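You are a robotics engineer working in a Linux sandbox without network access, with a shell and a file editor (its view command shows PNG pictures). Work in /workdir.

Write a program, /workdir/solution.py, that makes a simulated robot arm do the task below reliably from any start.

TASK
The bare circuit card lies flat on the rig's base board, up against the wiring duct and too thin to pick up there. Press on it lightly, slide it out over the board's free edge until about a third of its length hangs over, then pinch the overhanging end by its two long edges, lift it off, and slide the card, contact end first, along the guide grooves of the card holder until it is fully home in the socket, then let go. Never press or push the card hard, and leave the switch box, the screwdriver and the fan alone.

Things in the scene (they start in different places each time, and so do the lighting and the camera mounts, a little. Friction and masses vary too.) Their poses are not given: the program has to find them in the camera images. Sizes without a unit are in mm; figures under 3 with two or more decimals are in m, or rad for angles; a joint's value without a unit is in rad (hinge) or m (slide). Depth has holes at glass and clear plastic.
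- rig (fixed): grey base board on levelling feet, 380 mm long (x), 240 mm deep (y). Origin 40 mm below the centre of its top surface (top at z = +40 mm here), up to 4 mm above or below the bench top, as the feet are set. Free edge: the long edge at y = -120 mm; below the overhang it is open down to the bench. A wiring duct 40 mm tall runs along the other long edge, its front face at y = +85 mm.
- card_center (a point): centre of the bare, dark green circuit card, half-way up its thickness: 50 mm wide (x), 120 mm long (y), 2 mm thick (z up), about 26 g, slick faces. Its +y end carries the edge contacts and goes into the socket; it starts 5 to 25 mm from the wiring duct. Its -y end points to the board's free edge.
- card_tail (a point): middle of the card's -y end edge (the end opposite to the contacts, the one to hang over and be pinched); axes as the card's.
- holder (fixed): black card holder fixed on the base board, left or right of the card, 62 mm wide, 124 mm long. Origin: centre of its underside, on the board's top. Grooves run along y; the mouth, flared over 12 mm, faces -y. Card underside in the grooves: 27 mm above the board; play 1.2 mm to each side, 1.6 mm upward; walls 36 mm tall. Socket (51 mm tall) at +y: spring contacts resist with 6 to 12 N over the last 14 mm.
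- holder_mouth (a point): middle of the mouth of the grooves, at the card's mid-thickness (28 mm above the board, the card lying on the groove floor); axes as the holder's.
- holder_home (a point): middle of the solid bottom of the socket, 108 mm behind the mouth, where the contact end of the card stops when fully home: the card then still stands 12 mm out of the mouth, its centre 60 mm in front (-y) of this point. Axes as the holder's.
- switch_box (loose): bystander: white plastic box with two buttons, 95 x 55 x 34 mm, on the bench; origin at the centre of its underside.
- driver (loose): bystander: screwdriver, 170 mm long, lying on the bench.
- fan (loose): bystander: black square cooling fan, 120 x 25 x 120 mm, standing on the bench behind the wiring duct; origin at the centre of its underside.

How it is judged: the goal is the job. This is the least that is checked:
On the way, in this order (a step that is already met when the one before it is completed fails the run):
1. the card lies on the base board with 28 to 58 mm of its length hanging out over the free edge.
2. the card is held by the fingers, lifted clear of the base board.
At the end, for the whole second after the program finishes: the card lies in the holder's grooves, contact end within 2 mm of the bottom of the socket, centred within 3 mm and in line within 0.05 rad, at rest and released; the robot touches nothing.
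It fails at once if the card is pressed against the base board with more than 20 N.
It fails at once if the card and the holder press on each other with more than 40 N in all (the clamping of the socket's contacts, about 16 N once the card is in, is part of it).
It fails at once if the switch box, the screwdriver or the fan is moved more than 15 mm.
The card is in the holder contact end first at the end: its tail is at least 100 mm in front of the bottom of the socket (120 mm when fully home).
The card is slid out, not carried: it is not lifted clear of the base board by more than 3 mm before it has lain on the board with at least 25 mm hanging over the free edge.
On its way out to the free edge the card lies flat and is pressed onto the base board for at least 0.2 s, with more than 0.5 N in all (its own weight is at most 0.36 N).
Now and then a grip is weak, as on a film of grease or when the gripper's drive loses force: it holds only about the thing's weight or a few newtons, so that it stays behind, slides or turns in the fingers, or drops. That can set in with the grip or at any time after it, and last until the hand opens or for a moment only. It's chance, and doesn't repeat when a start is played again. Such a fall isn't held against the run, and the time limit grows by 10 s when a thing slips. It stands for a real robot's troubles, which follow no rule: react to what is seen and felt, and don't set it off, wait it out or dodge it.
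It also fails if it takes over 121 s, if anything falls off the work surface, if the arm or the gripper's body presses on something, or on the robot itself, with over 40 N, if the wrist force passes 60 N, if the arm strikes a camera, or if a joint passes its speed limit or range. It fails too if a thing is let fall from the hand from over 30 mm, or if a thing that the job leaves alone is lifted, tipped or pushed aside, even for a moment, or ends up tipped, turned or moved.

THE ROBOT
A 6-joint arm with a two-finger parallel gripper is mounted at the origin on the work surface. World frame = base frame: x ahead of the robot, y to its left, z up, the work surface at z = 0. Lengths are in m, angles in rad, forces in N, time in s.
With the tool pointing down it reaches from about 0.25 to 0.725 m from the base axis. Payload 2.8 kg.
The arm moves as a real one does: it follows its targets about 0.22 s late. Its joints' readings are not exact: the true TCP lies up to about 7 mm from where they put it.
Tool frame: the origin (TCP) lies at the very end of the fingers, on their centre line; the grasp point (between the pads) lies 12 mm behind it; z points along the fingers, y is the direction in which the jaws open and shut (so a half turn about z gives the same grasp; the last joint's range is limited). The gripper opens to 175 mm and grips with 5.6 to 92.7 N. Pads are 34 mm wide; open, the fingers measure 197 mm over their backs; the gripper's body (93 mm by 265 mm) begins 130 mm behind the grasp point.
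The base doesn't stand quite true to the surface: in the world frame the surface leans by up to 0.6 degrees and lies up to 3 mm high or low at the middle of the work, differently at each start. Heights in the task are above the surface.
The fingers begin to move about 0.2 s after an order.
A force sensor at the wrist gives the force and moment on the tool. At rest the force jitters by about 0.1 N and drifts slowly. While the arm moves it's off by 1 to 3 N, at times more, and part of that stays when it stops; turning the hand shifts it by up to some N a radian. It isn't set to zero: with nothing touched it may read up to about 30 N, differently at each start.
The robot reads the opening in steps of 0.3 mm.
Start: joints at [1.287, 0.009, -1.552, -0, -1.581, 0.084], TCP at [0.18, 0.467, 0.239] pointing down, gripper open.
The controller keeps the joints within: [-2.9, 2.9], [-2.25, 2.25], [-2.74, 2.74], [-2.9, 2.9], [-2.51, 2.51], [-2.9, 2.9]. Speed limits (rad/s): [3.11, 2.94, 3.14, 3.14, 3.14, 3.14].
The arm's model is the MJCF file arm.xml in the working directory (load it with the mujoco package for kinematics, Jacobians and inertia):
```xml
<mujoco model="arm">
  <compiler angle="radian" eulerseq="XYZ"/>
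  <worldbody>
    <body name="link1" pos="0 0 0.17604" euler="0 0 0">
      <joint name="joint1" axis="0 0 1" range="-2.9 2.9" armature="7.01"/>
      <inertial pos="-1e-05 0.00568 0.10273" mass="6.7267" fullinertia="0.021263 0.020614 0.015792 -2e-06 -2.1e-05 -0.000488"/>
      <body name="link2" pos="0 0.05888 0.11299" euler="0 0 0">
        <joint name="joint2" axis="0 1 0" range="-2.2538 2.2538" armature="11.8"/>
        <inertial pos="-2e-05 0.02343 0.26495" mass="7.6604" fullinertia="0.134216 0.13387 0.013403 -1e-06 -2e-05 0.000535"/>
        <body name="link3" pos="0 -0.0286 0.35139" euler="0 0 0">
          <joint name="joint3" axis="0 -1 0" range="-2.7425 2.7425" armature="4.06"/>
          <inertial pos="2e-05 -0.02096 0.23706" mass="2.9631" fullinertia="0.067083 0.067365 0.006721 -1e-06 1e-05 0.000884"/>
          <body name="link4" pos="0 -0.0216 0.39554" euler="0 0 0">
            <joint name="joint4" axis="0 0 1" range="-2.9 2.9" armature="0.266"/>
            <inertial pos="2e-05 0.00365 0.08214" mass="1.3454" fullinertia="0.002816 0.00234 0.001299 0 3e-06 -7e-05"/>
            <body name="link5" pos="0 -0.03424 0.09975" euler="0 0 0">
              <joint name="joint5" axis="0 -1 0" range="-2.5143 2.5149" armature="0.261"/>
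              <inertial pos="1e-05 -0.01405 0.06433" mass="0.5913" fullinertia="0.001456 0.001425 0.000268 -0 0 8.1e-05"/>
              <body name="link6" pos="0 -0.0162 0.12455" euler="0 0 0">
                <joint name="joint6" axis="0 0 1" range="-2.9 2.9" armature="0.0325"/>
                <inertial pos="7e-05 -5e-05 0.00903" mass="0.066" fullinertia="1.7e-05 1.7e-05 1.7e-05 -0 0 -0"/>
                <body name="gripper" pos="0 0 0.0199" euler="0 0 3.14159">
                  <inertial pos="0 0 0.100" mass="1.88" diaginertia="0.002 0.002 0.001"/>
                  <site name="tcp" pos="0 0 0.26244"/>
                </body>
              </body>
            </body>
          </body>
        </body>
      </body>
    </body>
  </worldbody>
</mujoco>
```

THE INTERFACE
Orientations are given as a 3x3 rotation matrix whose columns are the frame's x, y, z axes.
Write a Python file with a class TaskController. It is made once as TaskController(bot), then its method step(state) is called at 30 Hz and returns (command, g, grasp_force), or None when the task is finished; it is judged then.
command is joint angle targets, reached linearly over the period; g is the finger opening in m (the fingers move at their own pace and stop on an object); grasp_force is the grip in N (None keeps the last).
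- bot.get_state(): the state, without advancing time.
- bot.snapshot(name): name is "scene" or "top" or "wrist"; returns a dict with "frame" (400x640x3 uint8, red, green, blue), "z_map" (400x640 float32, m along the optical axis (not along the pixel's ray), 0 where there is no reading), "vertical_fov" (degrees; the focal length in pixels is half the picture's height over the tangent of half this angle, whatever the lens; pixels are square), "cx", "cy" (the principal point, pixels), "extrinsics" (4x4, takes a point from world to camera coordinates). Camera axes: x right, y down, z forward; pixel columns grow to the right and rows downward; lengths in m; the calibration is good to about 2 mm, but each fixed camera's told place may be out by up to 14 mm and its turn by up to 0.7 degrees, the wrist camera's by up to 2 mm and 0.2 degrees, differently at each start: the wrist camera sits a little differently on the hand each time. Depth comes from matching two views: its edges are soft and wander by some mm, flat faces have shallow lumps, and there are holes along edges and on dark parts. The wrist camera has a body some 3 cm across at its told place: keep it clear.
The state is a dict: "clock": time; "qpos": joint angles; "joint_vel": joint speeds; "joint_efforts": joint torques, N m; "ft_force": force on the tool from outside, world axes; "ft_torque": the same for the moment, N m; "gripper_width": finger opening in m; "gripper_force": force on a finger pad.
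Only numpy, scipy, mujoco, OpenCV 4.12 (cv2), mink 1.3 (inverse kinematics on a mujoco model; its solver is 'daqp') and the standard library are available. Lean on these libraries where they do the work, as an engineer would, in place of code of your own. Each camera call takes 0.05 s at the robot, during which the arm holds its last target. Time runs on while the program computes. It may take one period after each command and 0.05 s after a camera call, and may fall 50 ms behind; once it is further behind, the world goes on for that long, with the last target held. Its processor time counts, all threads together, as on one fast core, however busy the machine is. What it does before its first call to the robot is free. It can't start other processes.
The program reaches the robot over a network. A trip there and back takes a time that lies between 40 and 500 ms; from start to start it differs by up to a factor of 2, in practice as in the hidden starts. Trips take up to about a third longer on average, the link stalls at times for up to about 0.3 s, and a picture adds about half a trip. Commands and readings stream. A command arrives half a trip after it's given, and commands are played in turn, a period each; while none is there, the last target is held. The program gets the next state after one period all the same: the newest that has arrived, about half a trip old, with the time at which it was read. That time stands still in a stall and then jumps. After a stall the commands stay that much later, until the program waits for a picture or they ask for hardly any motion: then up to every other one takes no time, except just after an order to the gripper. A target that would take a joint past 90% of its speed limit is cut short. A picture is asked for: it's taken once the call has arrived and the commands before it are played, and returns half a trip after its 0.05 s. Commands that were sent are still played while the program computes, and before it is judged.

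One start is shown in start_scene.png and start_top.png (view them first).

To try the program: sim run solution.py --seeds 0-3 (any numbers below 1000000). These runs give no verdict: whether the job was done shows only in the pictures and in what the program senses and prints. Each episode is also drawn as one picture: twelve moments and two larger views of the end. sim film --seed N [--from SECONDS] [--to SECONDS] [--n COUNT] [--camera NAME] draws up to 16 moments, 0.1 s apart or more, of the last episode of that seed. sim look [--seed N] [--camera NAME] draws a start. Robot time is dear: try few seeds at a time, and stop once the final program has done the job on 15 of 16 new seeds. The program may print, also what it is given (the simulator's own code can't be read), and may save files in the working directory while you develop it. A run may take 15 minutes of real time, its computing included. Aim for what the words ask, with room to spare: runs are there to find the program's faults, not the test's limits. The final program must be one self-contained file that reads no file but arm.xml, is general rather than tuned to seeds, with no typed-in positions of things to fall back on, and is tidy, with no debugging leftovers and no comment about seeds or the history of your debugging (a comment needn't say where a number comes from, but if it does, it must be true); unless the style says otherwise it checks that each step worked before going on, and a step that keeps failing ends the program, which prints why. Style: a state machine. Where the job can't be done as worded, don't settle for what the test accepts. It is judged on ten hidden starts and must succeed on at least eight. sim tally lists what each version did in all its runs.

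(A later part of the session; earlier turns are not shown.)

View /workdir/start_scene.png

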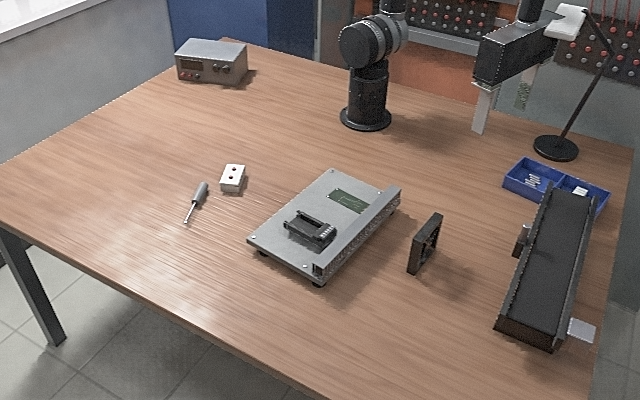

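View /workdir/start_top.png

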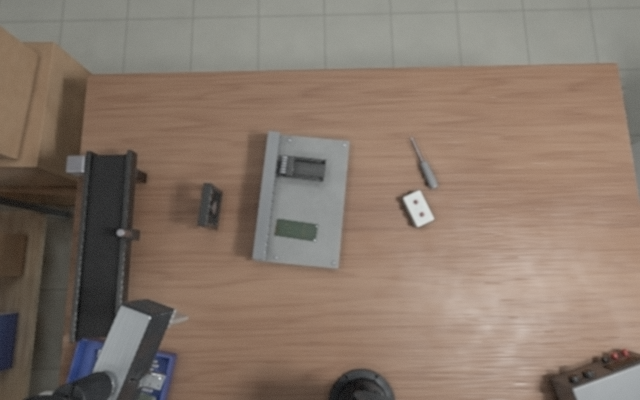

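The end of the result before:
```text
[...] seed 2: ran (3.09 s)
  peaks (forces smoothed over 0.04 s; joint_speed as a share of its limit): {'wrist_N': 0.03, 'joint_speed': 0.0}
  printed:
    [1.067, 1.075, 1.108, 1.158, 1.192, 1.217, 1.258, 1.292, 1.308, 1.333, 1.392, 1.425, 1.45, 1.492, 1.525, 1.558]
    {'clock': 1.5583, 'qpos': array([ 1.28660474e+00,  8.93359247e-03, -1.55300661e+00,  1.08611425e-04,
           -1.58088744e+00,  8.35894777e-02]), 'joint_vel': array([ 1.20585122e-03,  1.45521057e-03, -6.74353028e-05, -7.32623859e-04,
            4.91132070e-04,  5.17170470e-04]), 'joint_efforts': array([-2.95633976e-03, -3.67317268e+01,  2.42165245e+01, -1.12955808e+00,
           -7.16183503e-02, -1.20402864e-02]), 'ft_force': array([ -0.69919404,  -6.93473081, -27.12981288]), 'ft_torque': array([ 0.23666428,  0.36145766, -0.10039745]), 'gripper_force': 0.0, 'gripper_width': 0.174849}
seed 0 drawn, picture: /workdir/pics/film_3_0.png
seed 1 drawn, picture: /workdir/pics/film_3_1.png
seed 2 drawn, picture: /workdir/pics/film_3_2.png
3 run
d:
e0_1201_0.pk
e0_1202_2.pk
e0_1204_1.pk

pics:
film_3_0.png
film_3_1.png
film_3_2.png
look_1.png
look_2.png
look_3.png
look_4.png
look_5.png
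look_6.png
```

```bash
cd /workdir; cat > lib.py <<'E'
import numpy as np, pickle, mujoco, cv2, glob
np.set_printoptions(precision=4,suppress=True,linewidth=160)
m=mujoco.MjModel.from_xml_path('arm.xml'); dd=mujoco.MjData(m)
def fk(q):
    dd.qpos[:]=q; mujoco.mj_kinematics(m,dd); T=np.eye(4); T[:3,:3]=dd.site_xmat[0].reshape(3,3); T[:3,3]=dd.site_xpos[0]; return T
def cloud(s):
    f=200/np.tan(np.radians(s['vertical_fov'])/2); v,u=np.mgrid[:400,:640]; z=s['z_map']
    P=np.stack([(u-s['cx'])/f*z,(v-s['cy'])/f*z,z],-1); C=np.linalg.inv(s['extrinsics'])
    return P@C[:3,:3].T+C[:3,3]
def hmap(s,lo,hi):
    h=cloud(s)[...,2]; im=cv2.applyColorMap(np.clip((h-lo)/(hi-lo)*255,0,255).astype('u1'),cv2.COLORMAP_TURBO); im[s['z_map']==0]=0; return im
E
python -c "
from lib import *
rows=[]
for f in sorted(glob.glob('d/e0*')):
    d=pickle.load(open(f,'rb')); T=fk(d['state']['qpos']); print(T)
    for k in('top','scene','wrist'):
        s=d[k]; print(k,s['vertical_fov'],s['cx'],s['cy'],np.linalg.inv(s['extrinsics'])[:3,3], list(s))
    print(np.linalg.inv(T)@np.linalg.inv(d['wrist']['extrinsics']))
for k in('top','scene','wrist'): rows.append(np.hstack([d[k]['frame'][...,::-1],hmap(d[k],-.01,.1 if k!='wrist' else .35)]))
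cv2.imwrite('m.png',np.vstack(rows))"
```

View /workdir/m.png

```text
[[ 0.3596  0.9331 -0.0005  0.1796]
 [ 0.9331 -0.3596 -0.0011  0.4662]
 [-0.0012 -0.     -1.      0.2379]
 [ 0.      0.      0.      1.    ]]
top 51.295869453250376 322.9043409660677 192.43713805388327 [0.3617 0.0991 1.2422] ['frame', 'z_map', 'vertical_fov', 'cx', 'cy', 'extrinsics']
scene 41.58521276580976 310.9826511129246 197.45406650476926 [1.4926 0.5843 0.9655] ['frame', 'z_map', 'vertical_fov', 'cx', 'cy', 'extrinsics']
wrist 56.78208595906815 319.51195372942186 197.66678254789676 [0.2152 0.5307 0.4803] ['frame', 'z_map', 'vertical_fov', 'cx', 'cy', 'extrinsics']
[[ 0.0009 -0.9786 -0.2057  0.0726]
 [ 1.      0.0008  0.0004  0.01  ]
 [-0.0002 -0.2057  0.9786 -0.2425]
 [ 0.      0.      0.      1.    ]]
[[ 0.3595  0.9331 -0.0002  0.1797]
 [ 0.9331 -0.3595 -0.0004  0.4665]
 [-0.0004 -0.0001 -1.      0.2383]
 [ 0.      0.      0.      1.    ]]
top 51.295869453250376 322.9043409660677 192.43713805388327 [0.379  0.078  1.2286] ['frame', 'z_map', 'vertical_fov', 'cx', 'cy', 'extrinsics']
scene 41.58521276580976 310.9826511129246 197.45406650476926 [1.4785 0.5971 1.0249] ['frame', 'z_map', 'vertical_fov', 'cx', 'cy', 'extrinsics']
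wrist 56.78208595906815 319.51195372942186 197.66678254789676 [0.2152 0.5308 0.4807] ['frame', 'z_map', 'vertical_fov', 'cx', 'cy', 'extrinsics']
[[ 0.0008 -0.9786 -0.2057  0.0726]
 [ 1.      0.0008  0.0004  0.01  ]
 [-0.0002 -0.2057  0.9786 -0.2425]
 [ 0.      0.      0.      1.    ]]
[[ 0.3596  0.9331 -0.0004  0.1797]
 [ 0.9331 -0.3596 -0.0011  0.4662]
 [-0.0012 -0.     -1.      0.2379]
 [ 0.      0.      0.      1.    ]]
top 51.295869453250376 322.9043409660677 192.43713805388327 [0.3676 0.1029 1.254 ] ['frame', 'z_map', 'vertical_fov', 'cx', 'cy', 'extrinsics']
scene 41.58521276580976 310.9826511129246 197.45406650476926 [1.4933 0.6085 1.0021] ['frame', 'z_map', 'vertical_fov', 'cx', 'cy', 'extrinsics']
wrist 56.78208595906815 319.51195372942186 197.66678254789676 [0.2152 0.5307 0.4803] ['frame', 'z_map', 'vertical_fov', 'cx', 'cy', 'extrinsics']
[[ 0.0009 -0.9786 -0.2057  0.0726]
 [ 1.      0.0008  0.0004  0.01  ]
 [-0.0002 -0.2057  0.9786 -0.2425]
 [ 0.      0.      0.      1.    ]]
```

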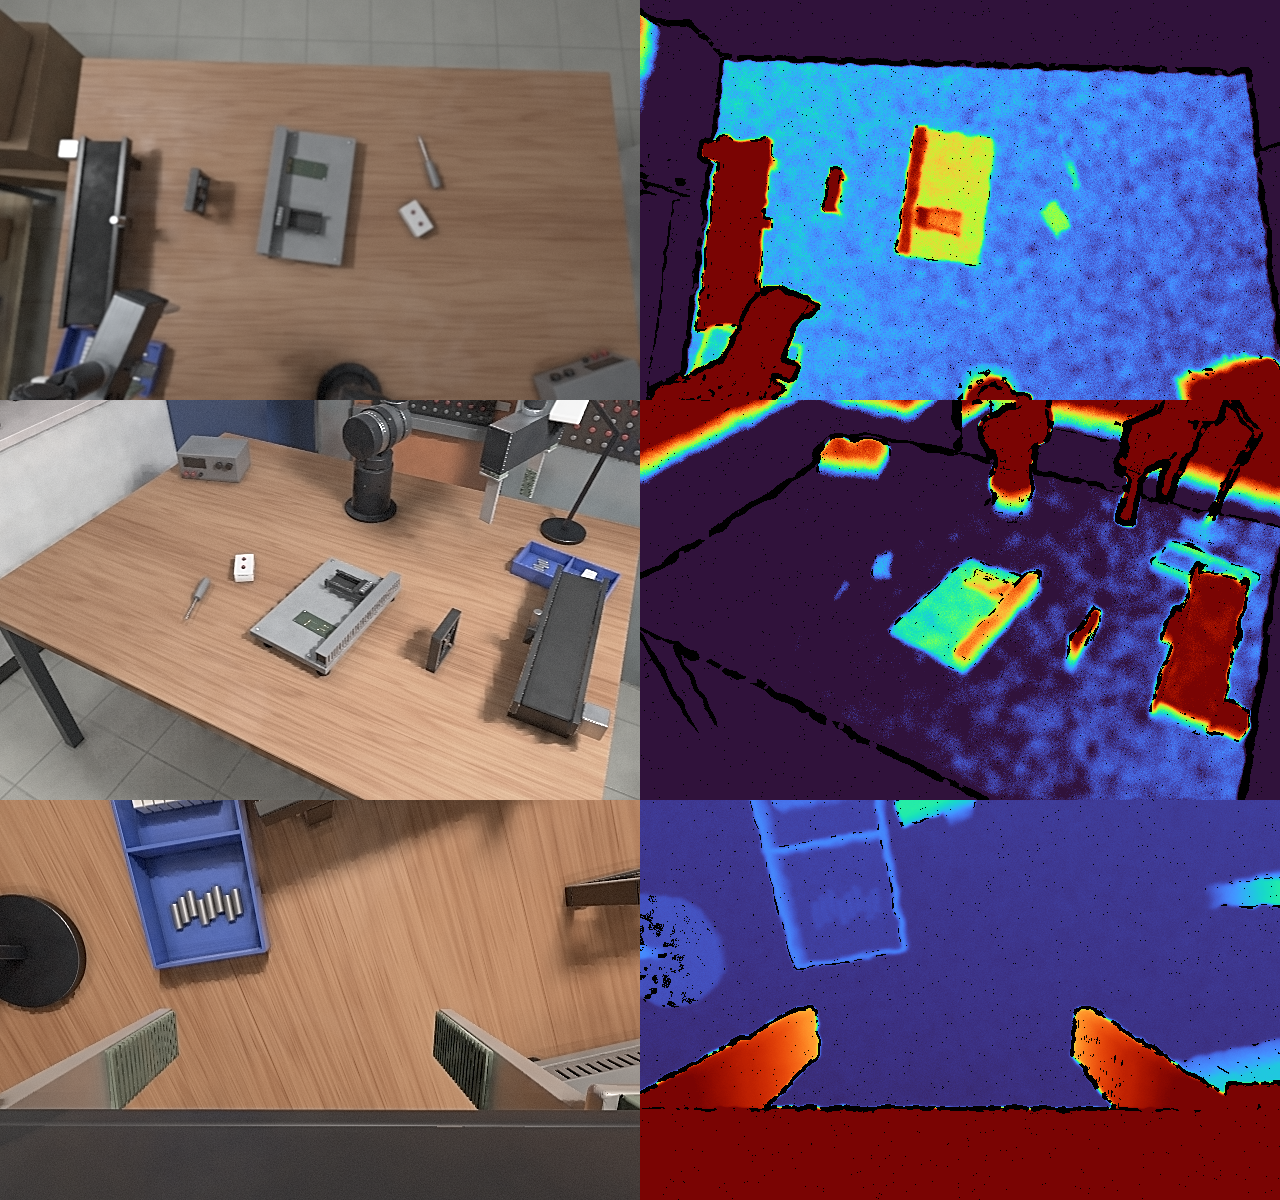

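```bash
cd /workdir; cat > base.py <<'E'
import numpy as np, pickle, mujoco, cv2
from scipy.spatial.transform import Rotation as Rot
m=mujoco.MjModel.from_xml_path('arm.xml'); dd=mujoco.MjData(m)
def fk(q):
    dd.qpos[:]=q; mujoco.mj_kinematics(m,dd); T=np.eye(4); T[:3,:3]=dd.site_xmat[0].reshape(3,3); T[:3,3]=dd.site_xpos[0]; return T
def ik(q,p,R):
    q=q.copy(); J=np.zeros((6,6))
    for i in range(20):
        T=fk(q); e=np.r_[p-T[:3,3],Rot.from_matrix(R@T[:3,:3].T).as_rotvec()]
        if abs(e).max()<1e-6: break
        mujoco.mj_comPos(m,dd); mujoco.mj_jacSite(m,dd,J[:3],J[3:],0); q+=np.linalg.solve(J,e)
    return q
def cloud(s):
    f=200/np.tan(np.radians(s['vertical_fov'])/2); v,u=np.mgrid[:400,:640]; z=s['z_map']
    P=np.stack([(u-s['cx'])/f*z,(v-s['cy'])/f*z,z],-1); C=np.linalg.inv(s['extrinsics'])
    return P@C[:3,:3].T+C[:3,3]
def green(s):
    im=cv2.GaussianBlur(s['frame'],(3,3),0).astype(float)
    return (im[...,1]-np.maximum(im[...,0],im[...,2]))/(im.sum(-1)+30)
def coarse(s):
    P=cloud(s); ok=(s['z_map']>0)&(P[...,0]>.2)&(P[...,0]<.85)&(abs(P[...,1])<.4)&(P[...,2]<.15)&(P[...,2]>-.05)
    g=((green(s)>.03)&ok).astype('u1'); g=cv2.morphologyEx(g,cv2.MORPH_CLOSE,np.ones((3,3)))
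    n,l,st,_=cv2.connectedComponentsWithStats(g); c=P[(l==1+st[1:,4].argmax())&ok].mean(0)
    b=(ok&(P[...,2]>c[2]-.018)).astype('u1'); b=cv2.morphologyEx(b,cv2.MORPH_OPEN,np.ones((3,3)))
    n,l,st,_=cv2.connectedComponentsWithStats(b); k=np.bincount(l[(g>0)&(l>0)]).argmax()
    Q=P[l==k]; (x,y),(w,h),a=cv2.minAreaRect(Q[:,:2].astype('f4')); a=np.radians(a+(90 if h>w else 0)); a=(a+np.pi/2)%np.pi-np.pi/2
    R=Rot.from_euler('z',a).as_matrix(); o=np.array([x,y,c[2]]); L=(Q-o)@R
    H=L[(L[:,2]>.015)&(L[:,1]<.06)]
    return o,R,(c-o)@R,np.median(H,0)
E
cat > ex1_tail.py <<'E'
class TaskController:
    def __init__(s,bot):
        s.bot=bot; s.log=[]; s.pics={}; s.st=bot.get_state(); s.q=s.st['qpos'].copy(); s.g=.175; s.F=20
        T=fk(s.q); s.p=T[:3,3].copy(); s.R=T[:3,:3].copy(); s.gen=s.main(); s.tag=''
    def move(s,p,R=None,v=.2):
        R=s.R if R is None else R; p0=s.p.copy(); R0=s.R; rv=Rot.from_matrix(R@R0.T).as_rotvec()
        n=int(30*max(np.linalg.norm(p-p0)/v*1.5,np.linalg.norm(rv)/.7,.4))
        for i in range(1,n+1):
            t=i/n; a=t**3*(10-15*t+6*t*t); s.p=p0+a*(p-p0); s.R=Rot.from_rotvec(a*rv).as_matrix()@R0; yield
    def wait(s,t):
        for i in range(int(t*30)): yield
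    def pic(s,n):
        yield from s.wait(.6); a=s.bot.snapshot('wrist'); a['state']=s.bot.get_state(); a['p']=s.p.copy(); a['R']=s.R.copy(); s.pics[n]=a
    def main(s):
        s.pics['top']=s.bot.snapshot('top'); o,R,c,h=coarse(s.pics['top']); print(o,R[:,0],c,h)
        Rt=R@np.array([[0,1,0],[1,0,0],[0,0,-1.]]); W=lambda *a:o+R@np.array(a)
        yield from s.move(W(0,-.08,.18),Rt,.3); yield from s.pic('survey')
        s.g=0.05
        yield from s.move(W(h[0],-.07,.07)); yield from s.pic('holder')
        yield from s.move(W(h[0],-.12,.04)); yield from s.pic('holder2')
        s.g=0
        yield from s.move(W(c[0],-.08,.06)); yield from s.pic('card')
        a=s.pics['card']; P=cloud(a); g=(green(a)>.03)&(a['z_map']>0)
        n,l,st,_=cv2.connectedComponentsWithStats(g.astype('u1')); cc=P[l==1+st[1:,4].argmax()].mean(0); print(cc)
        yield from s.move(cc+R@[0,-.02,.012]); yield from s.pic('above')
        s.tag='down'; f0=s.st['ft_force'].copy()
        for i in range(300):
            s.p=s.p-[0,0,.003/30]; yield
            if s.st['ft_force'][2]-f0[2]>2: break
        s.tag='hold'; 
        for i in range(30):
            yield
            if s.st['ft_force'][2]-f0[2]>12: s.p=s.p+[0,0,.0001]
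        yield from s.pic('touch')
        s.tag='up'
        for i in range(90):
            s.p=s.p+[0,0,.001/30]; yield
        yield from s.wait(.5)
    def step(s,st):
        s.st=st
        try: next(s.gen)
        except StopIteration:
            import os; pickle.dump((s.pics,s.log),open(f'd/e1_{os.getpid()}.pk','wb')); return None
        s.q=ik(s.q,s.p,s.R); s.log.append((s.tag,st,s.p.copy(),s.q.copy()))
        return s.q,s.g,s.F
E
cat base.py ex1_tail.py > ex1.py; python -c "
from base import *; import glob
for f in sorted(glob.glob('d/e0*')): print(coarse(pickle.load(open(f,'rb'))['top']))"; sim run ex1.py --seeds 0-1; ls d
```

```text
(array([0.56680924, 0.21035112, 0.03297721]), array([[ 0.99054895, -0.13715971,  0.        ],
       [ 0.13715971,  0.99054895,  0.        ],
       [ 0.        ,  0.        ,  1.        ]]), array([ 0.08270588, -0.0108998 ,  0.        ]), array([-0.09063053,  0.0093874 ,  0.02228531]))
(array([0.59198487, 0.13136445, 0.05227192]), array([[ 0.98821342,  0.15308248,  0.        ],
       [-0.15308248,  0.98821342, -0.        ],
       [-0.        ,  0.        ,  1.        ]]), array([0.07996624, 0.00542846, 0.        ]), array([-0.07436006,  0.017449  ,  0.02330739]))
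(array([0.58539462, 0.13388488, 0.0575282 ]), array([[ 0.99365047,  0.11251111,  0.        ],
       [-0.11251111,  0.99365047, -0.        ],
       [-0.        ,  0.        ,  1.        ]]), array([ 0.0685635 , -0.00052044,  0.        ]), array([-0.08469349,  0.01152506,  0.02105633]))
seed 0: ran (24.2 s)
  peaks (forces smoothed over 0.04 s; joint_speed as a share of its limit): {'wrist_N': 12.56, 'joint_speed': 0.29}
  printed:
    [0.59198487 0.13136445 0.05227192] [ 0.98821342 -0.15308248 -0.        ] [0.07996624 0.00542846 0.        ] [-0.07436006  0.017449    0.02330739]
    [0.66741209 0.12275995 0.04680163]
seed 1: stopped at 10.17 s: the program stopped with an error, or used up its computing time (10.17 s)
  peaks (forces smoothed over 0.04 s; joint_speed as a share of its limit): {'wrist_N': 2.03, 'joint_speed': 0.35}
  printed:
    Traceback (most recent call last):
      File "/workdir/ex1.py", line 70, in step
        try: next(s.gen)
             ~~~~^^^^^^^
      File "/workdir/ex1.py", line 53, in main
        n,l,st,_=cv2.connectedComponentsWithStats(g.astype('u1')); cc=P[l==1+st[1:,4].argmax()].mean(0); print(cc)
                                                                             ~~~~~~~~~~~~~~~^^
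    ValueError: attempt to get argmax of an empty sequence
    [0.56680924 0.21035112 0.03297721] [0.99054895 0.13715971 0.        ] [ 0.08270588 -0.0108998   0.        ] [-0.09063053  0.0093874   0.02228531]
seed 0 drawn, picture: /workdir/pics/film_5_0.png
seed 1 drawn, picture: /workdir/pics/film_5_1.png
2 run
e0_1201_0.pk
e0_1202_2.pk
e0_1204_1.pk
e1_3422.pk
```

```bash
cd /workdir; python -c "
from lib import *
pics,log=pickle.load(open('d/e1_3422.pk','rb'))
rows=[np.hstack([pics[k]['frame'][...,::-1],hmap(pics[k],.03,.11)]) for k in ('survey','holder','holder2','card','touch')]
cv2.imwrite('m.png',np.vstack(rows))
k=0
for t,st,p,q in log:
    k+=1
    if t and k%3==0: print(t,round(st['clock'],2),p*1e3,fk(st['qpos'])[:3,3]*1e3,st['ft_force'])
"; python -c "import matplotlib"
```

View /workdir/m.png

View /workdir/pics/film_5_1.png

```text
down 11.42 [664.3504 102.9957  58.7016] [663.9046 101.6343  59.8029] [  9.2482  18.7775 -32.022 ]
down 12.06 [664.3504 102.9957  58.4016] [664.3958 102.6801  58.8653] [  9.4873  18.8913 -31.6062]
down 12.14 [664.3504 102.9957  58.1016] [664.3814 102.6973  58.8376] [  9.3925  18.8423 -31.6723]
down 12.22 [664.3504 102.9957  57.8016] [664.3823 102.7257  58.8376] [  9.2514  19.0005 -31.5753]
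down 12.36 [664.3504 102.9957  57.5016] [664.3758 102.7287  58.8232] [  9.4594  18.7808 -31.7406]
down 12.44 [664.3504 102.9957  57.2016] [664.3617 102.7271  58.7936] [  9.2827  19.0137 -31.5461]
down 12.57 [664.3504 102.9957  56.9016] [664.4551 102.9482  58.5282] [  9.4246  19.1016 -31.5701]
down 12.67 [664.3504 102.9957  56.6016] [664.3508 102.9433  58.157 ] [  9.1872  18.7446 -31.5912]
down 12.71 [664.3504 102.9957  56.3016] [664.3467 102.951   58.0283] [  9.4072  18.8063 -31.5145]
down 12.84 [664.3504 102.9957  56.0016] [664.3456 102.9667  57.6394] [  9.3789  18.8915 -31.4147]
down 12.95 [664.3504 102.9957  55.7016] [664.3519 102.9779  57.3328] [  9.2977  18.8021 -31.4977]
down 13.06 [664.3504 102.9957  55.4016] [664.3492 102.9973  57.0088] [  9.4266  18.8275 -31.536 ]
down 13.16 [664.3504 102.9957  55.1016] [664.3504 102.9881  56.7154] [  9.4135  18.7903 -31.4481]
down 13.25 [664.3504 102.9957  54.8016] [664.3405 102.9958  56.4566] [  9.3695  18.8402 -31.4367]
down 13.32 [664.3504 102.9957  54.5016] [664.3518 102.9867  56.2626] [  9.3342  18.6869 -31.5938]
down 13.47 [664.3504 102.9957  54.2016] [664.364  102.9999  55.8253] [  9.1842  18.9886 -31.5099]
down 13.55 [664.3504 102.9957  53.9016] [664.3418 102.9877  55.5538] [  9.2046  18.9521 -31.5164]
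down 13.62 [664.3504 102.9957  53.6016] [664.3447 102.9851  55.3606] [  9.1588  18.8102 -31.5505]
down 13.75 [664.3504 102.9957  53.3016] [664.3576 102.9972  54.9914] [  9.1579  18.8779 -31.4509]
down 13.86 [664.3504 102.9957  53.0016] [664.3493 102.9899  54.649 ] [  9.1342  18.7859 -31.5484]
down 13.96 [664.3504 102.9957  52.7016] [664.3519 102.9968  54.3517] [  8.9633  18.8741 -31.2114]
down 14.02 [664.3504 102.9957  52.4016] [664.3483 102.99    54.1686] [  9.1944  18.9057 -31.3432]
down 14.17 [664.3504 102.9957  52.1016] [664.3457 102.9908  53.7172] [  9.2137  19.0767 -31.3671]
down 14.23 [664.3504 102.9957  51.8016] [664.3505 102.9954  53.5234] [  9.2069  18.8697 -31.3985]
down 14.36 [664.3504 102.9957  51.5016] [664.3489 102.9971  53.1447] [  9.1807  18.846  -31.539 ]
down 14.46 [664.3504 102.9957  51.2016] [664.3548 102.9942  52.8513] [  9.3079  18.7883 -31.5039]
down 14.54 [664.3504 102.9957  50.9016] [664.3431 102.9851  52.6066] [  9.2589  18.7855 -31.473 ]
down 14.67 [664.3504 102.9957  50.6016] [664.351  102.995   52.2908] [  9.2532  18.7618 -31.3894]
down 14.74 [664.3504 102.9957  50.3016] [664.3701 102.9937  52.069 ] [  9.2459  18.8035 -31.6639]
down 14.86 [664.3504 102.9957  50.0016] [664.3463 102.9953  51.6629] [  9.1652  18.7755 -31.5903]
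down 14.96 [664.3504 102.9957  49.7016] [664.3454 102.9919  51.3412] [  9.2354  18.9283 -31.4547]
down 15.03 [664.3504 102.9957  49.4016] [664.3449 102.9927  51.1422] [  9.2058  18.7794 -31.5223]
down 15.13 [664.3504 102.9957  49.1016] [664.3498 102.9898  50.8202] [  9.1625  18.9328 -31.4551]
down 15.25 [664.3504 102.9957  48.8016] [664.347  102.9893  50.5064] [  9.2702  18.9282 -31.3428]
down 15.37 [664.3504 102.9957  48.5016] [664.3615 102.9882  50.1561] [  9.2339  18.8628 -31.5713]
down 15.45 [664.3504 102.9957  48.2016] [664.3504 102.9918  49.8817] [  9.3831  18.9433 -31.4194]
down 15.53 [664.3504 102.9957  47.9016] [664.3446 102.9961  49.6452] [  9.122   18.7895 -31.5605]
down 15.66 [664.3504 102.9957  47.6016] [664.3466 102.9952  49.239 ] [  9.4938  18.7606 -31.7165]
down 15.76 [664.3504 102.9957  47.3016] [664.3527 102.9999  48.9529] [  9.5831  18.8798 -31.4402]
down 15.86 [664.3504 102.9957  47.0016] [664.3434 102.9888  48.6411] [  9.3222  18.8796 -31.5844]
down 15.96 [664.3504 102.9957  46.7016] [664.3536 102.9947  48.3495] [  9.2972  18.9505 -31.5641]
down 16.06 [664.3504 102.9957  46.4016] [664.3548 102.9882  48.0492] [  9.4674  18.8492 -31.5287]
down 16.17 [664.3504 102.9957  46.1016] [664.3452 102.9981  47.7342] [  9.2936  18.8748 -31.483 ]
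down 16.26 [664.3504 102.9957  45.8016] [664.3526 102.996   47.4912] [  9.3592  18.9538 -31.5206]
down 16.34 [664.3504 102.9957  45.5016] [664.3624 102.9953  47.2427] [  9.3453  18.805  -31.5354]
down 16.4 [664.3504 102.9957  45.2016] [664.3534 102.9922  47.0345] [  9.0456  18.784  -31.4722]
down 16.52 [664.3504 102.9957  44.9016] [664.3429 102.9991  46.6488] [  9.2213  19.0658 -31.3733]
down 16.62 [664.3504 102.9957  44.6016] [664.3566 102.9951  46.3358] [  9.3175  18.9601 -31.5388]
down 16.76 [664.3504 102.9957  44.3016] [664.3474 102.9973  45.9263] [  9.2152  19.0752 -31.5099]
down 16.86 [664.3504 102.9957  44.0016] [664.3492 103.0019  45.6218] [  9.363   18.867  -31.4677]
down 16.93 [664.3504 102.9957  43.7016] [664.3583 102.9931  45.4028] [  9.4798  18.8041 -31.4817]
hold 17.06 [664.3504 102.9957  43.7016] [664.3658 102.9918  45.2547] [  8.5254  18.8612 -28.756 ]
hold 17.15 [664.3504 102.9957  43.7016] [664.3701 102.9834  45.2271] [  7.5793  18.6326 -26.0045]
hold 17.25 [664.3504 102.9957  43.7016] [664.3739 102.9904  45.2037] [  6.7578  18.8011 -23.7964]
hold 17.36 [664.3504 102.9957  43.7016] [664.382  102.9975  45.1889] [  6.2139  18.5985 -21.6496]
hold 17.45 [664.3504 102.9957  43.7016] [664.3789 102.9957  45.1854] [  5.8568  18.6999 -20.2788]
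hold 17.53 [664.3504 102.9957  43.7016] [664.3764 102.9956  45.1788] [  5.7415  18.6493 -20.0443]
hold 17.65 [664.3504 102.9957  44.0016] [664.3794 102.9958  45.1785] [  5.58    18.5644 -19.6916]
hold 17.75 [664.3504 102.9957  44.3016] [664.369  102.9882  45.1634] [  5.5714  18.6314 -19.6078]
hold 17.84 [664.3504 102.9957  44.6016] [664.3719 102.9874  45.167 ] [  5.5416  18.7093 -19.513 ]
hold 17.96 [664.3504 102.9957  44.9016] [664.3781 102.9931  45.1723] [  5.6047  18.5514 -19.6296]
hold 18.05 [664.3504 102.9957  45.0016] [664.3723 102.9934  45.1714] [  5.5766  18.6078 -19.5149]
hold 18.15 [664.3504 102.9957  45.0016] [664.3839 102.9946  45.1809] [  5.6398  18.5958 -19.4674]
hold 18.26 [664.3504 102.9957  45.0016] [664.373  102.9973  45.1741] [  5.5856  18.5983 -19.437 ]
hold 18.33 [664.3504 102.9957  45.0016] [664.377  102.9896  45.1754] [  5.6246  18.5368 -19.5491]
hold 18.38 [664.3504 102.9957  45.0016] [664.3728 102.9924  45.1685] [  5.4656  18.7261 -19.4703]
hold 18.52 [664.3504 102.9957  45.0016] [664.3743 102.9986  45.1703] [  5.5302  18.6069 -19.4068]
up 19.15 [664.3504 102.9957  45.1016] [664.382  102.9926  45.1759] [  5.6948  18.6303 -19.5334]
up 19.26 [664.3504 102.9957  45.2016] [664.3723 102.9903  45.1652] [  5.5092  18.6736 -19.5441]
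up 19.36 [664.3504 102.9957  45.3016] [664.37   102.996   45.1683] [  5.3967  18.6279 -19.6896]
up 19.46 [664.3504 102.9957  45.4016] [664.3743 103.0088  45.1745] [  5.4991  18.6522 -19.422 ]
up 19.55 [664.3504 102.9957  45.5016] [664.3867 102.9945  45.1796] [  5.4973  18.5686 -19.655 ]
up 19.67 [664.3504 102.9957  45.6016] [664.3733 102.994   45.1676] [  5.4326  18.7216 -19.5568]
up 19.76 [664.3504 102.9957  45.7016] [664.3773 102.9946  45.171 ] [  5.604   18.6741 -19.6828]
up 19.87 [664.3504 102.9957  45.8016] [664.3721 102.9952  45.1639] [  5.5798  18.4806 -19.4403]
up 19.92 [664.3504 102.9957  45.9016] [664.3691 102.99    45.1693] [  5.5903  18.6141 -19.5354]
up 20.03 [664.3504 102.9957  46.0016] [664.3758 102.9974  45.1726] [  5.6278  18.5852 -19.5099]
up 20.16 [664.3504 102.9957  46.1016] [664.3816 102.9941  45.1771] [  5.6724  18.6964 -19.5417]
up 20.25 [664.3504 102.9957  46.2016] [664.3763 102.9946  45.1745] [  5.5591  18.6756 -19.4751]
up 20.35 [664.3504 102.9957  46.3016] [664.3716 102.9889  45.1703] [  5.5922  18.6676 -19.5129]
up 20.46 [664.3504 102.9957  46.4016] [664.3714 102.9924  45.1702] [  5.5919  18.6493 -19.5129]
up 20.54 [664.3504 102.9957  46.5016] [664.3673 102.9981  45.1687] [  5.5574  18.5927 -19.3838]
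up 20.66 [664.3504 102.9957  46.6016] [664.3713 102.997   45.1674] [  5.5182  18.664  -19.5813]
up 20.74 [664.3504 102.9957  46.7016] [664.3756 102.9886  45.1754] [  5.4938  18.6085 -19.5906]
up 20.84 [664.3504 102.9957  46.8016] [664.3797 102.9917  45.1729] [  5.649   18.5431 -19.5054]
up 20.97 [664.3504 102.9957  46.9016] [664.3775 102.9884  45.1729] [  5.5875  18.6297 -19.5715]
up 21.07 [664.3504 102.9957  47.0016] [664.3706 103.0005  45.1709] [  5.5583  18.6714 -19.5187]
up 21.16 [664.3504 102.9957  47.1016] [664.3762 102.9943  45.1796] [  5.5696  18.5795 -19.5938]
up 21.25 [664.3504 102.9957  47.2016] [664.3797 102.9946  45.1806] [  5.5781  18.6441 -19.6166]
up 21.32 [664.3504 102.9957  47.3016] [664.3754 102.995   45.1754] [  5.702   18.5616 -19.6445]
up 21.4 [664.3504 102.9957  47.4016] [664.3761 102.998   45.1796] [  5.6317  18.7535 -19.4546]
up 21.56 [664.3504 102.9957  47.5016] [664.3688 103.0031  45.1715] [  6.2829  18.7889 -19.7968]
up 21.66 [664.3504 102.9957  47.6016] [664.3627 102.9907  45.1724] [  6.2522  18.8011 -19.9192]
up 21.76 [664.3504 102.9957  47.7016] [664.3708 102.9883  45.17  ] [  6.1997  18.8102 -19.844 ]
up 21.87 [664.3504 102.9957  47.8016] [664.3573 102.9868  45.1676] [  7.0258  18.9014 -20.1384]
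up 21.9 [664.3504 102.9957  47.9016] [664.3701 102.9897  45.1786] [  6.8966  18.9615 -20.2728]
up 22.06 [664.3504 102.9957  48.0016] [664.3743 102.9939  45.191 ] [  6.9543  18.971  -20.1936]
up 22.15 [664.3504 102.9957  48.0016] [664.3594 102.9921  45.1707] [  7.4795  19.1158 -20.6471]
up 22.15 [664.3504 102.9957  48.0016] [664.3594 102.9921  45.1707] [  7.4795  19.1158 -20.6471]
up 22.35 [664.3504 102.9957  48.0016] [664.3577 102.9914  45.1812] [  7.6155  19.1939 -20.6487]
up 22.44 [664.3504 102.9957  48.0016] [664.3531 102.9941  45.1743] [  8.0636  19.1663 -20.8128]
up 22.57 [664.3504 102.9957  48.0016] [664.3594 102.9873  45.1842] [  7.8501  18.8935 -22.196 ]
Traceback (most recent call last):
  File "<string>", line 1, in <module>
    import matplotlib
ModuleNotFoundError: No module named 'matplotlib'
```

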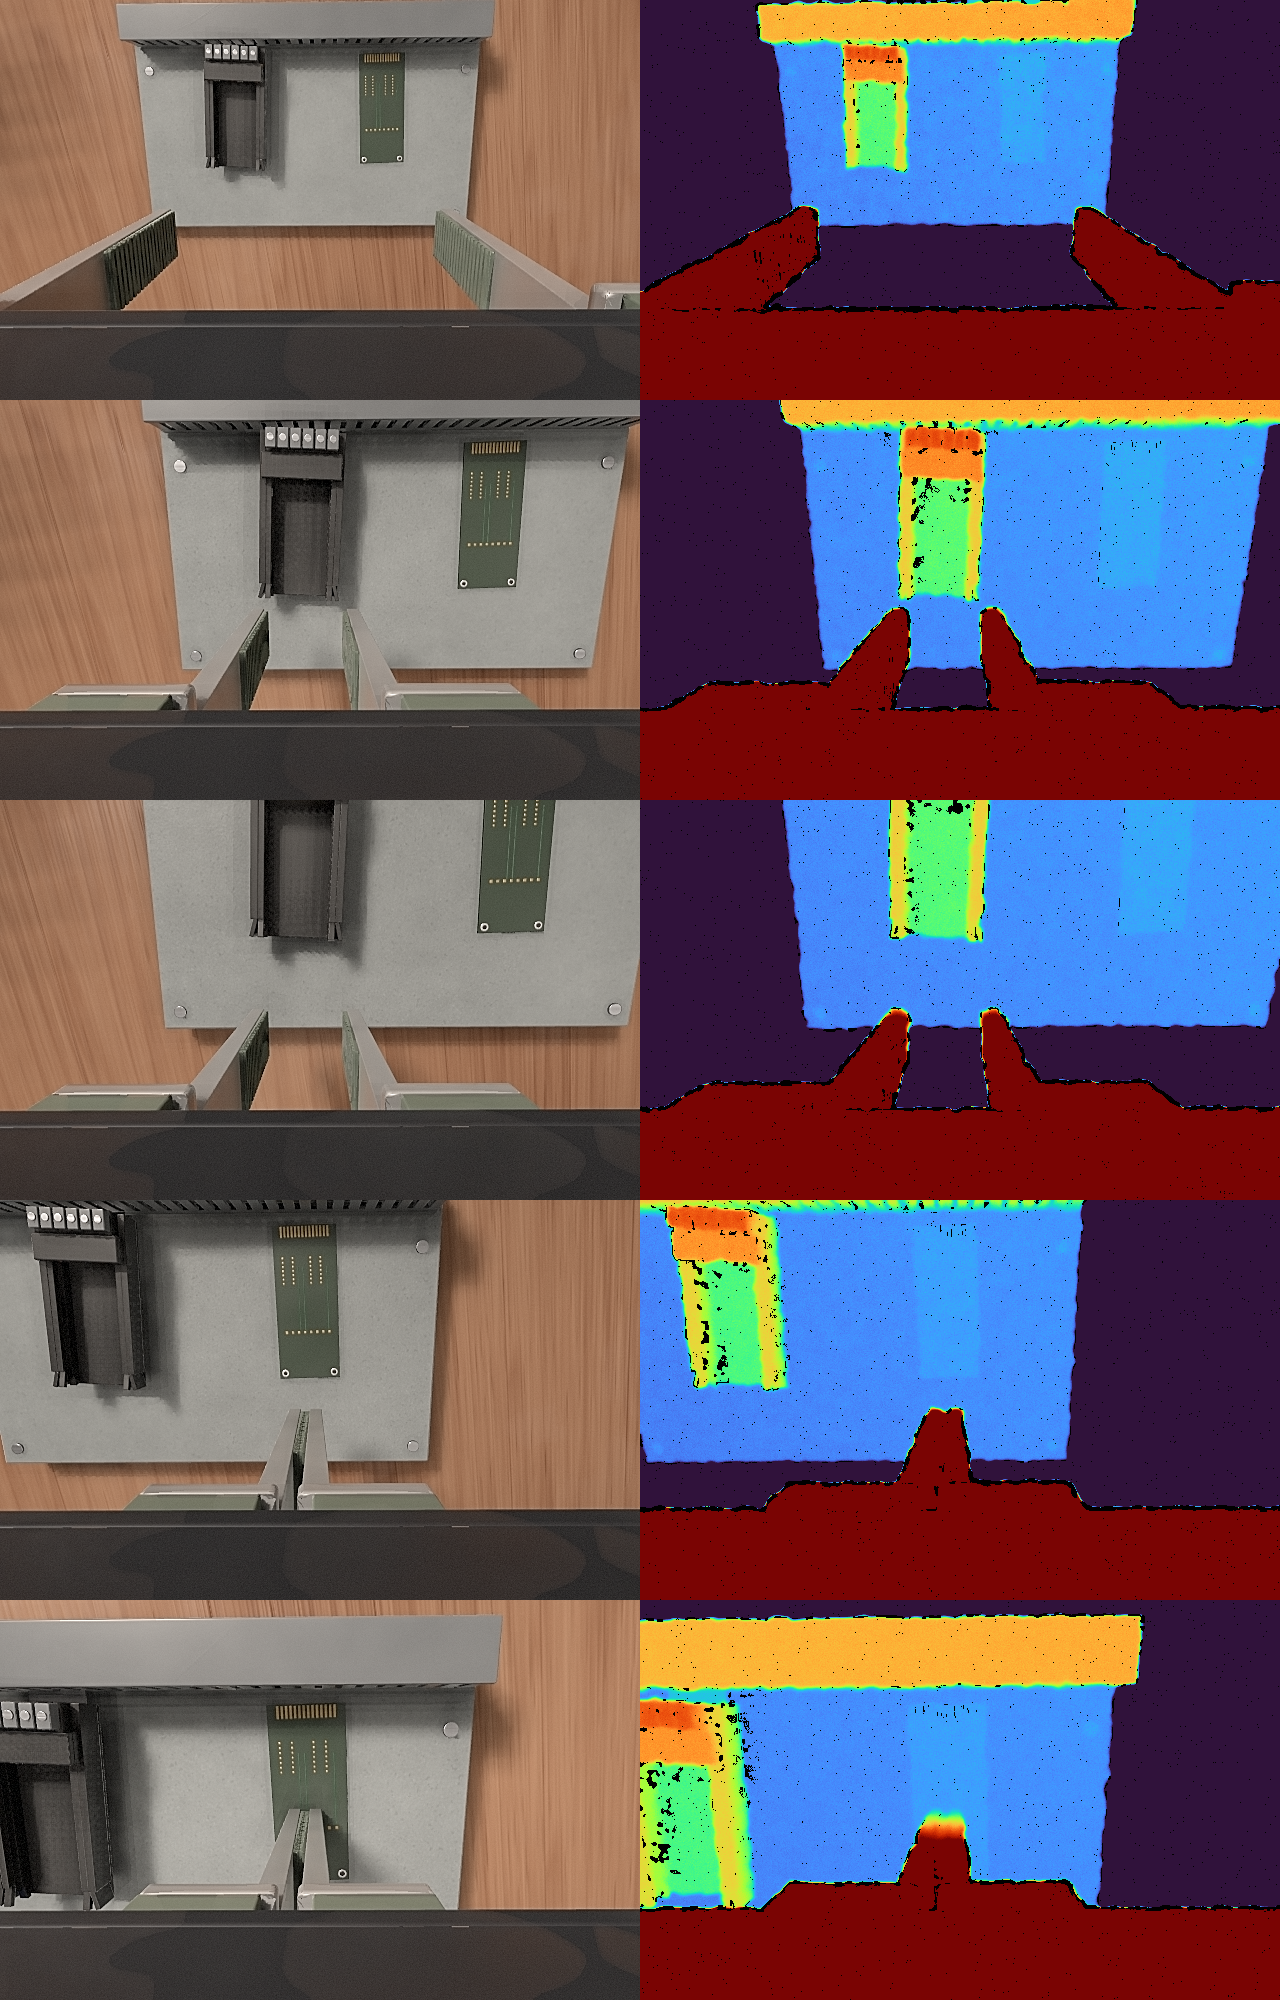

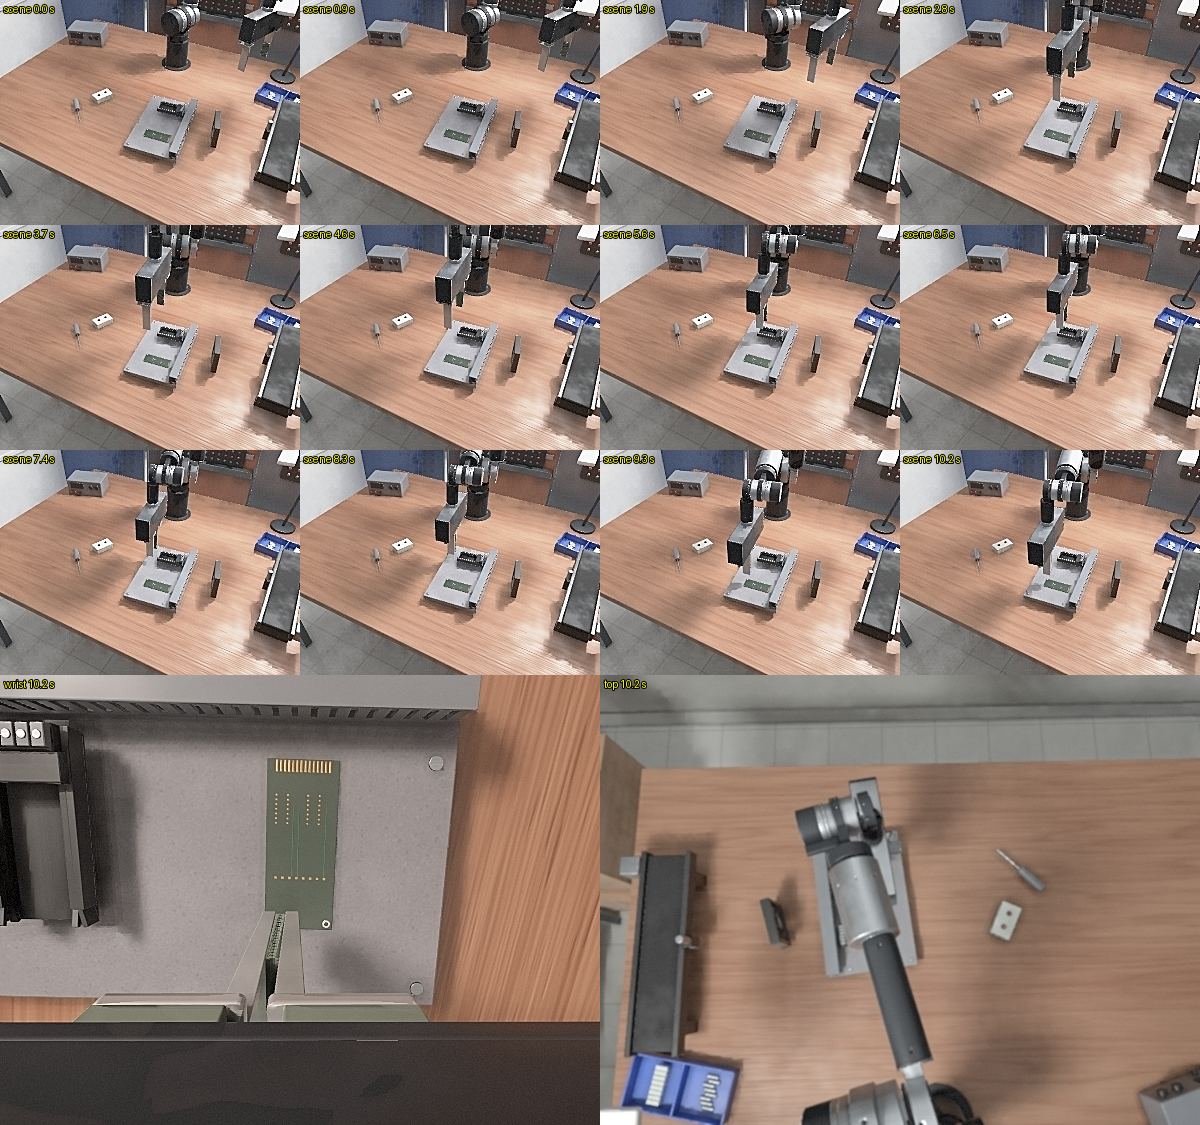

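```bash
cd /workdir; cat >> lib.py <<'E'
def plot(series,name='m.png',W=1400,H=220):
    "series: list of (title,[(x,y),...])"
    cols=[(200,0,0),(0,140,0),(0,0,220),(0,160,200),(160,0,160),(80,80,80)]
    xs=np.concatenate([np.asarray(c[0]) for s in series for c in s[1]]); x0,x1=xs.min(),xs.max(); out=[]
    for title,cs in series:
        im=np.full((H,W,3),255,'u1'); ys=np.concatenate([np.asarray(c[1]) for c in cs]); y0,y1=np.nanmin(ys),np.nanmax(ys)+1e-9
        X=lambda x:60+(np.asarray(x)-x0)/(x1-x0)*(W-70); Y=lambda y:H-15-(np.asarray(y)-y0)/(y1-y0)*(H-30)
        def ticks(a,b,n):
            s=10**np.floor(np.log10((b-a)/n)); s*=[k for k in(1,2,5,10) if (b-a)/(s*k)<=n][0]; return np.arange(np.ceil(a/s)*s,b,s)
        for t in ticks(x0,x1,25): cv2.line(im,(int(X(t)),0),(int(X(t)),H),(225,)*3); cv2.putText(im,'%g'%round(t,4),(int(X(t)),H-3),0,.35,(0,0,0))
        for t in ticks(y0,y1,9): cv2.line(im,(60,int(Y(t))),(W,int(Y(t))),(225,)*3); cv2.putText(im,'%g'%round(t,5),(2,int(Y(t))),0,.38,(0,0,0))
        for c,k in zip(cs,cols): cv2.polylines(im,[np.c_[X(c[0]),Y(c[1])].astype('i4')],False,k,1,cv2.LINE_AA)
        cv2.putText(im,title,(70,14),0,.5,(0,0,0)); out.append(im)
    cv2.imwrite(name,np.vstack(out))
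E
python -c "
from lib import *
pics,log=pickle.load(open('d/e1_3422.pk','rb'))
log=[l for l in log if l[1]['clock']>10.8]
t=np.array([l[1]['clock'] for l in log]); q=np.array([l[1]['qpos'] for l in log]); qc=np.array([l[3] for l in log]); tau=np.array([l[1]['joint_efforts'] for l in log]);F=np.array([l[1]['ft_force'] for l in log])
S=[]
for j in (1,2,4):
    S.append((f'q{j+1} mrad',[(t,(q[:,j]-q[-1,j])*1e3),(t+.55,(qc[:,j]-q[-1,j])*1e3)])); S.append((f'tau{j+1}',[(t,tau[:,j])]))
S.append(('F',[(t,F[:,i]-F[60,i]) for i in range(3)]))
plot(S)
J=np.zeros((6,6)); fk(q[-1]); mujoco.mj_comPos(m,dd); mujoco.mj_jacSite(m,dd,J[:3],J[3:],0); print(J,q[-1])
"
```

View /workdir/m.png

```text
[[-0.103  -0.2382  0.5249 -0.0971  0.3974 -0.    ]
 [ 0.6644 -0.0523  0.1152  0.3805  0.0872  0.    ]
 [ 0.     -0.671   0.4778 -0.0487  0.     -0.    ]
 [ 0.     -0.2143  0.2143  0.9423  0.2143  0.0001]
 [ 0.      0.9768 -0.9768  0.2067 -0.9768  0.    ]
 [ 1.      0.      0.     -0.2635  0.     -1.    ]] [ 0.216   0.582  -1.2554 -0.     -1.3041 -1.2011]
```

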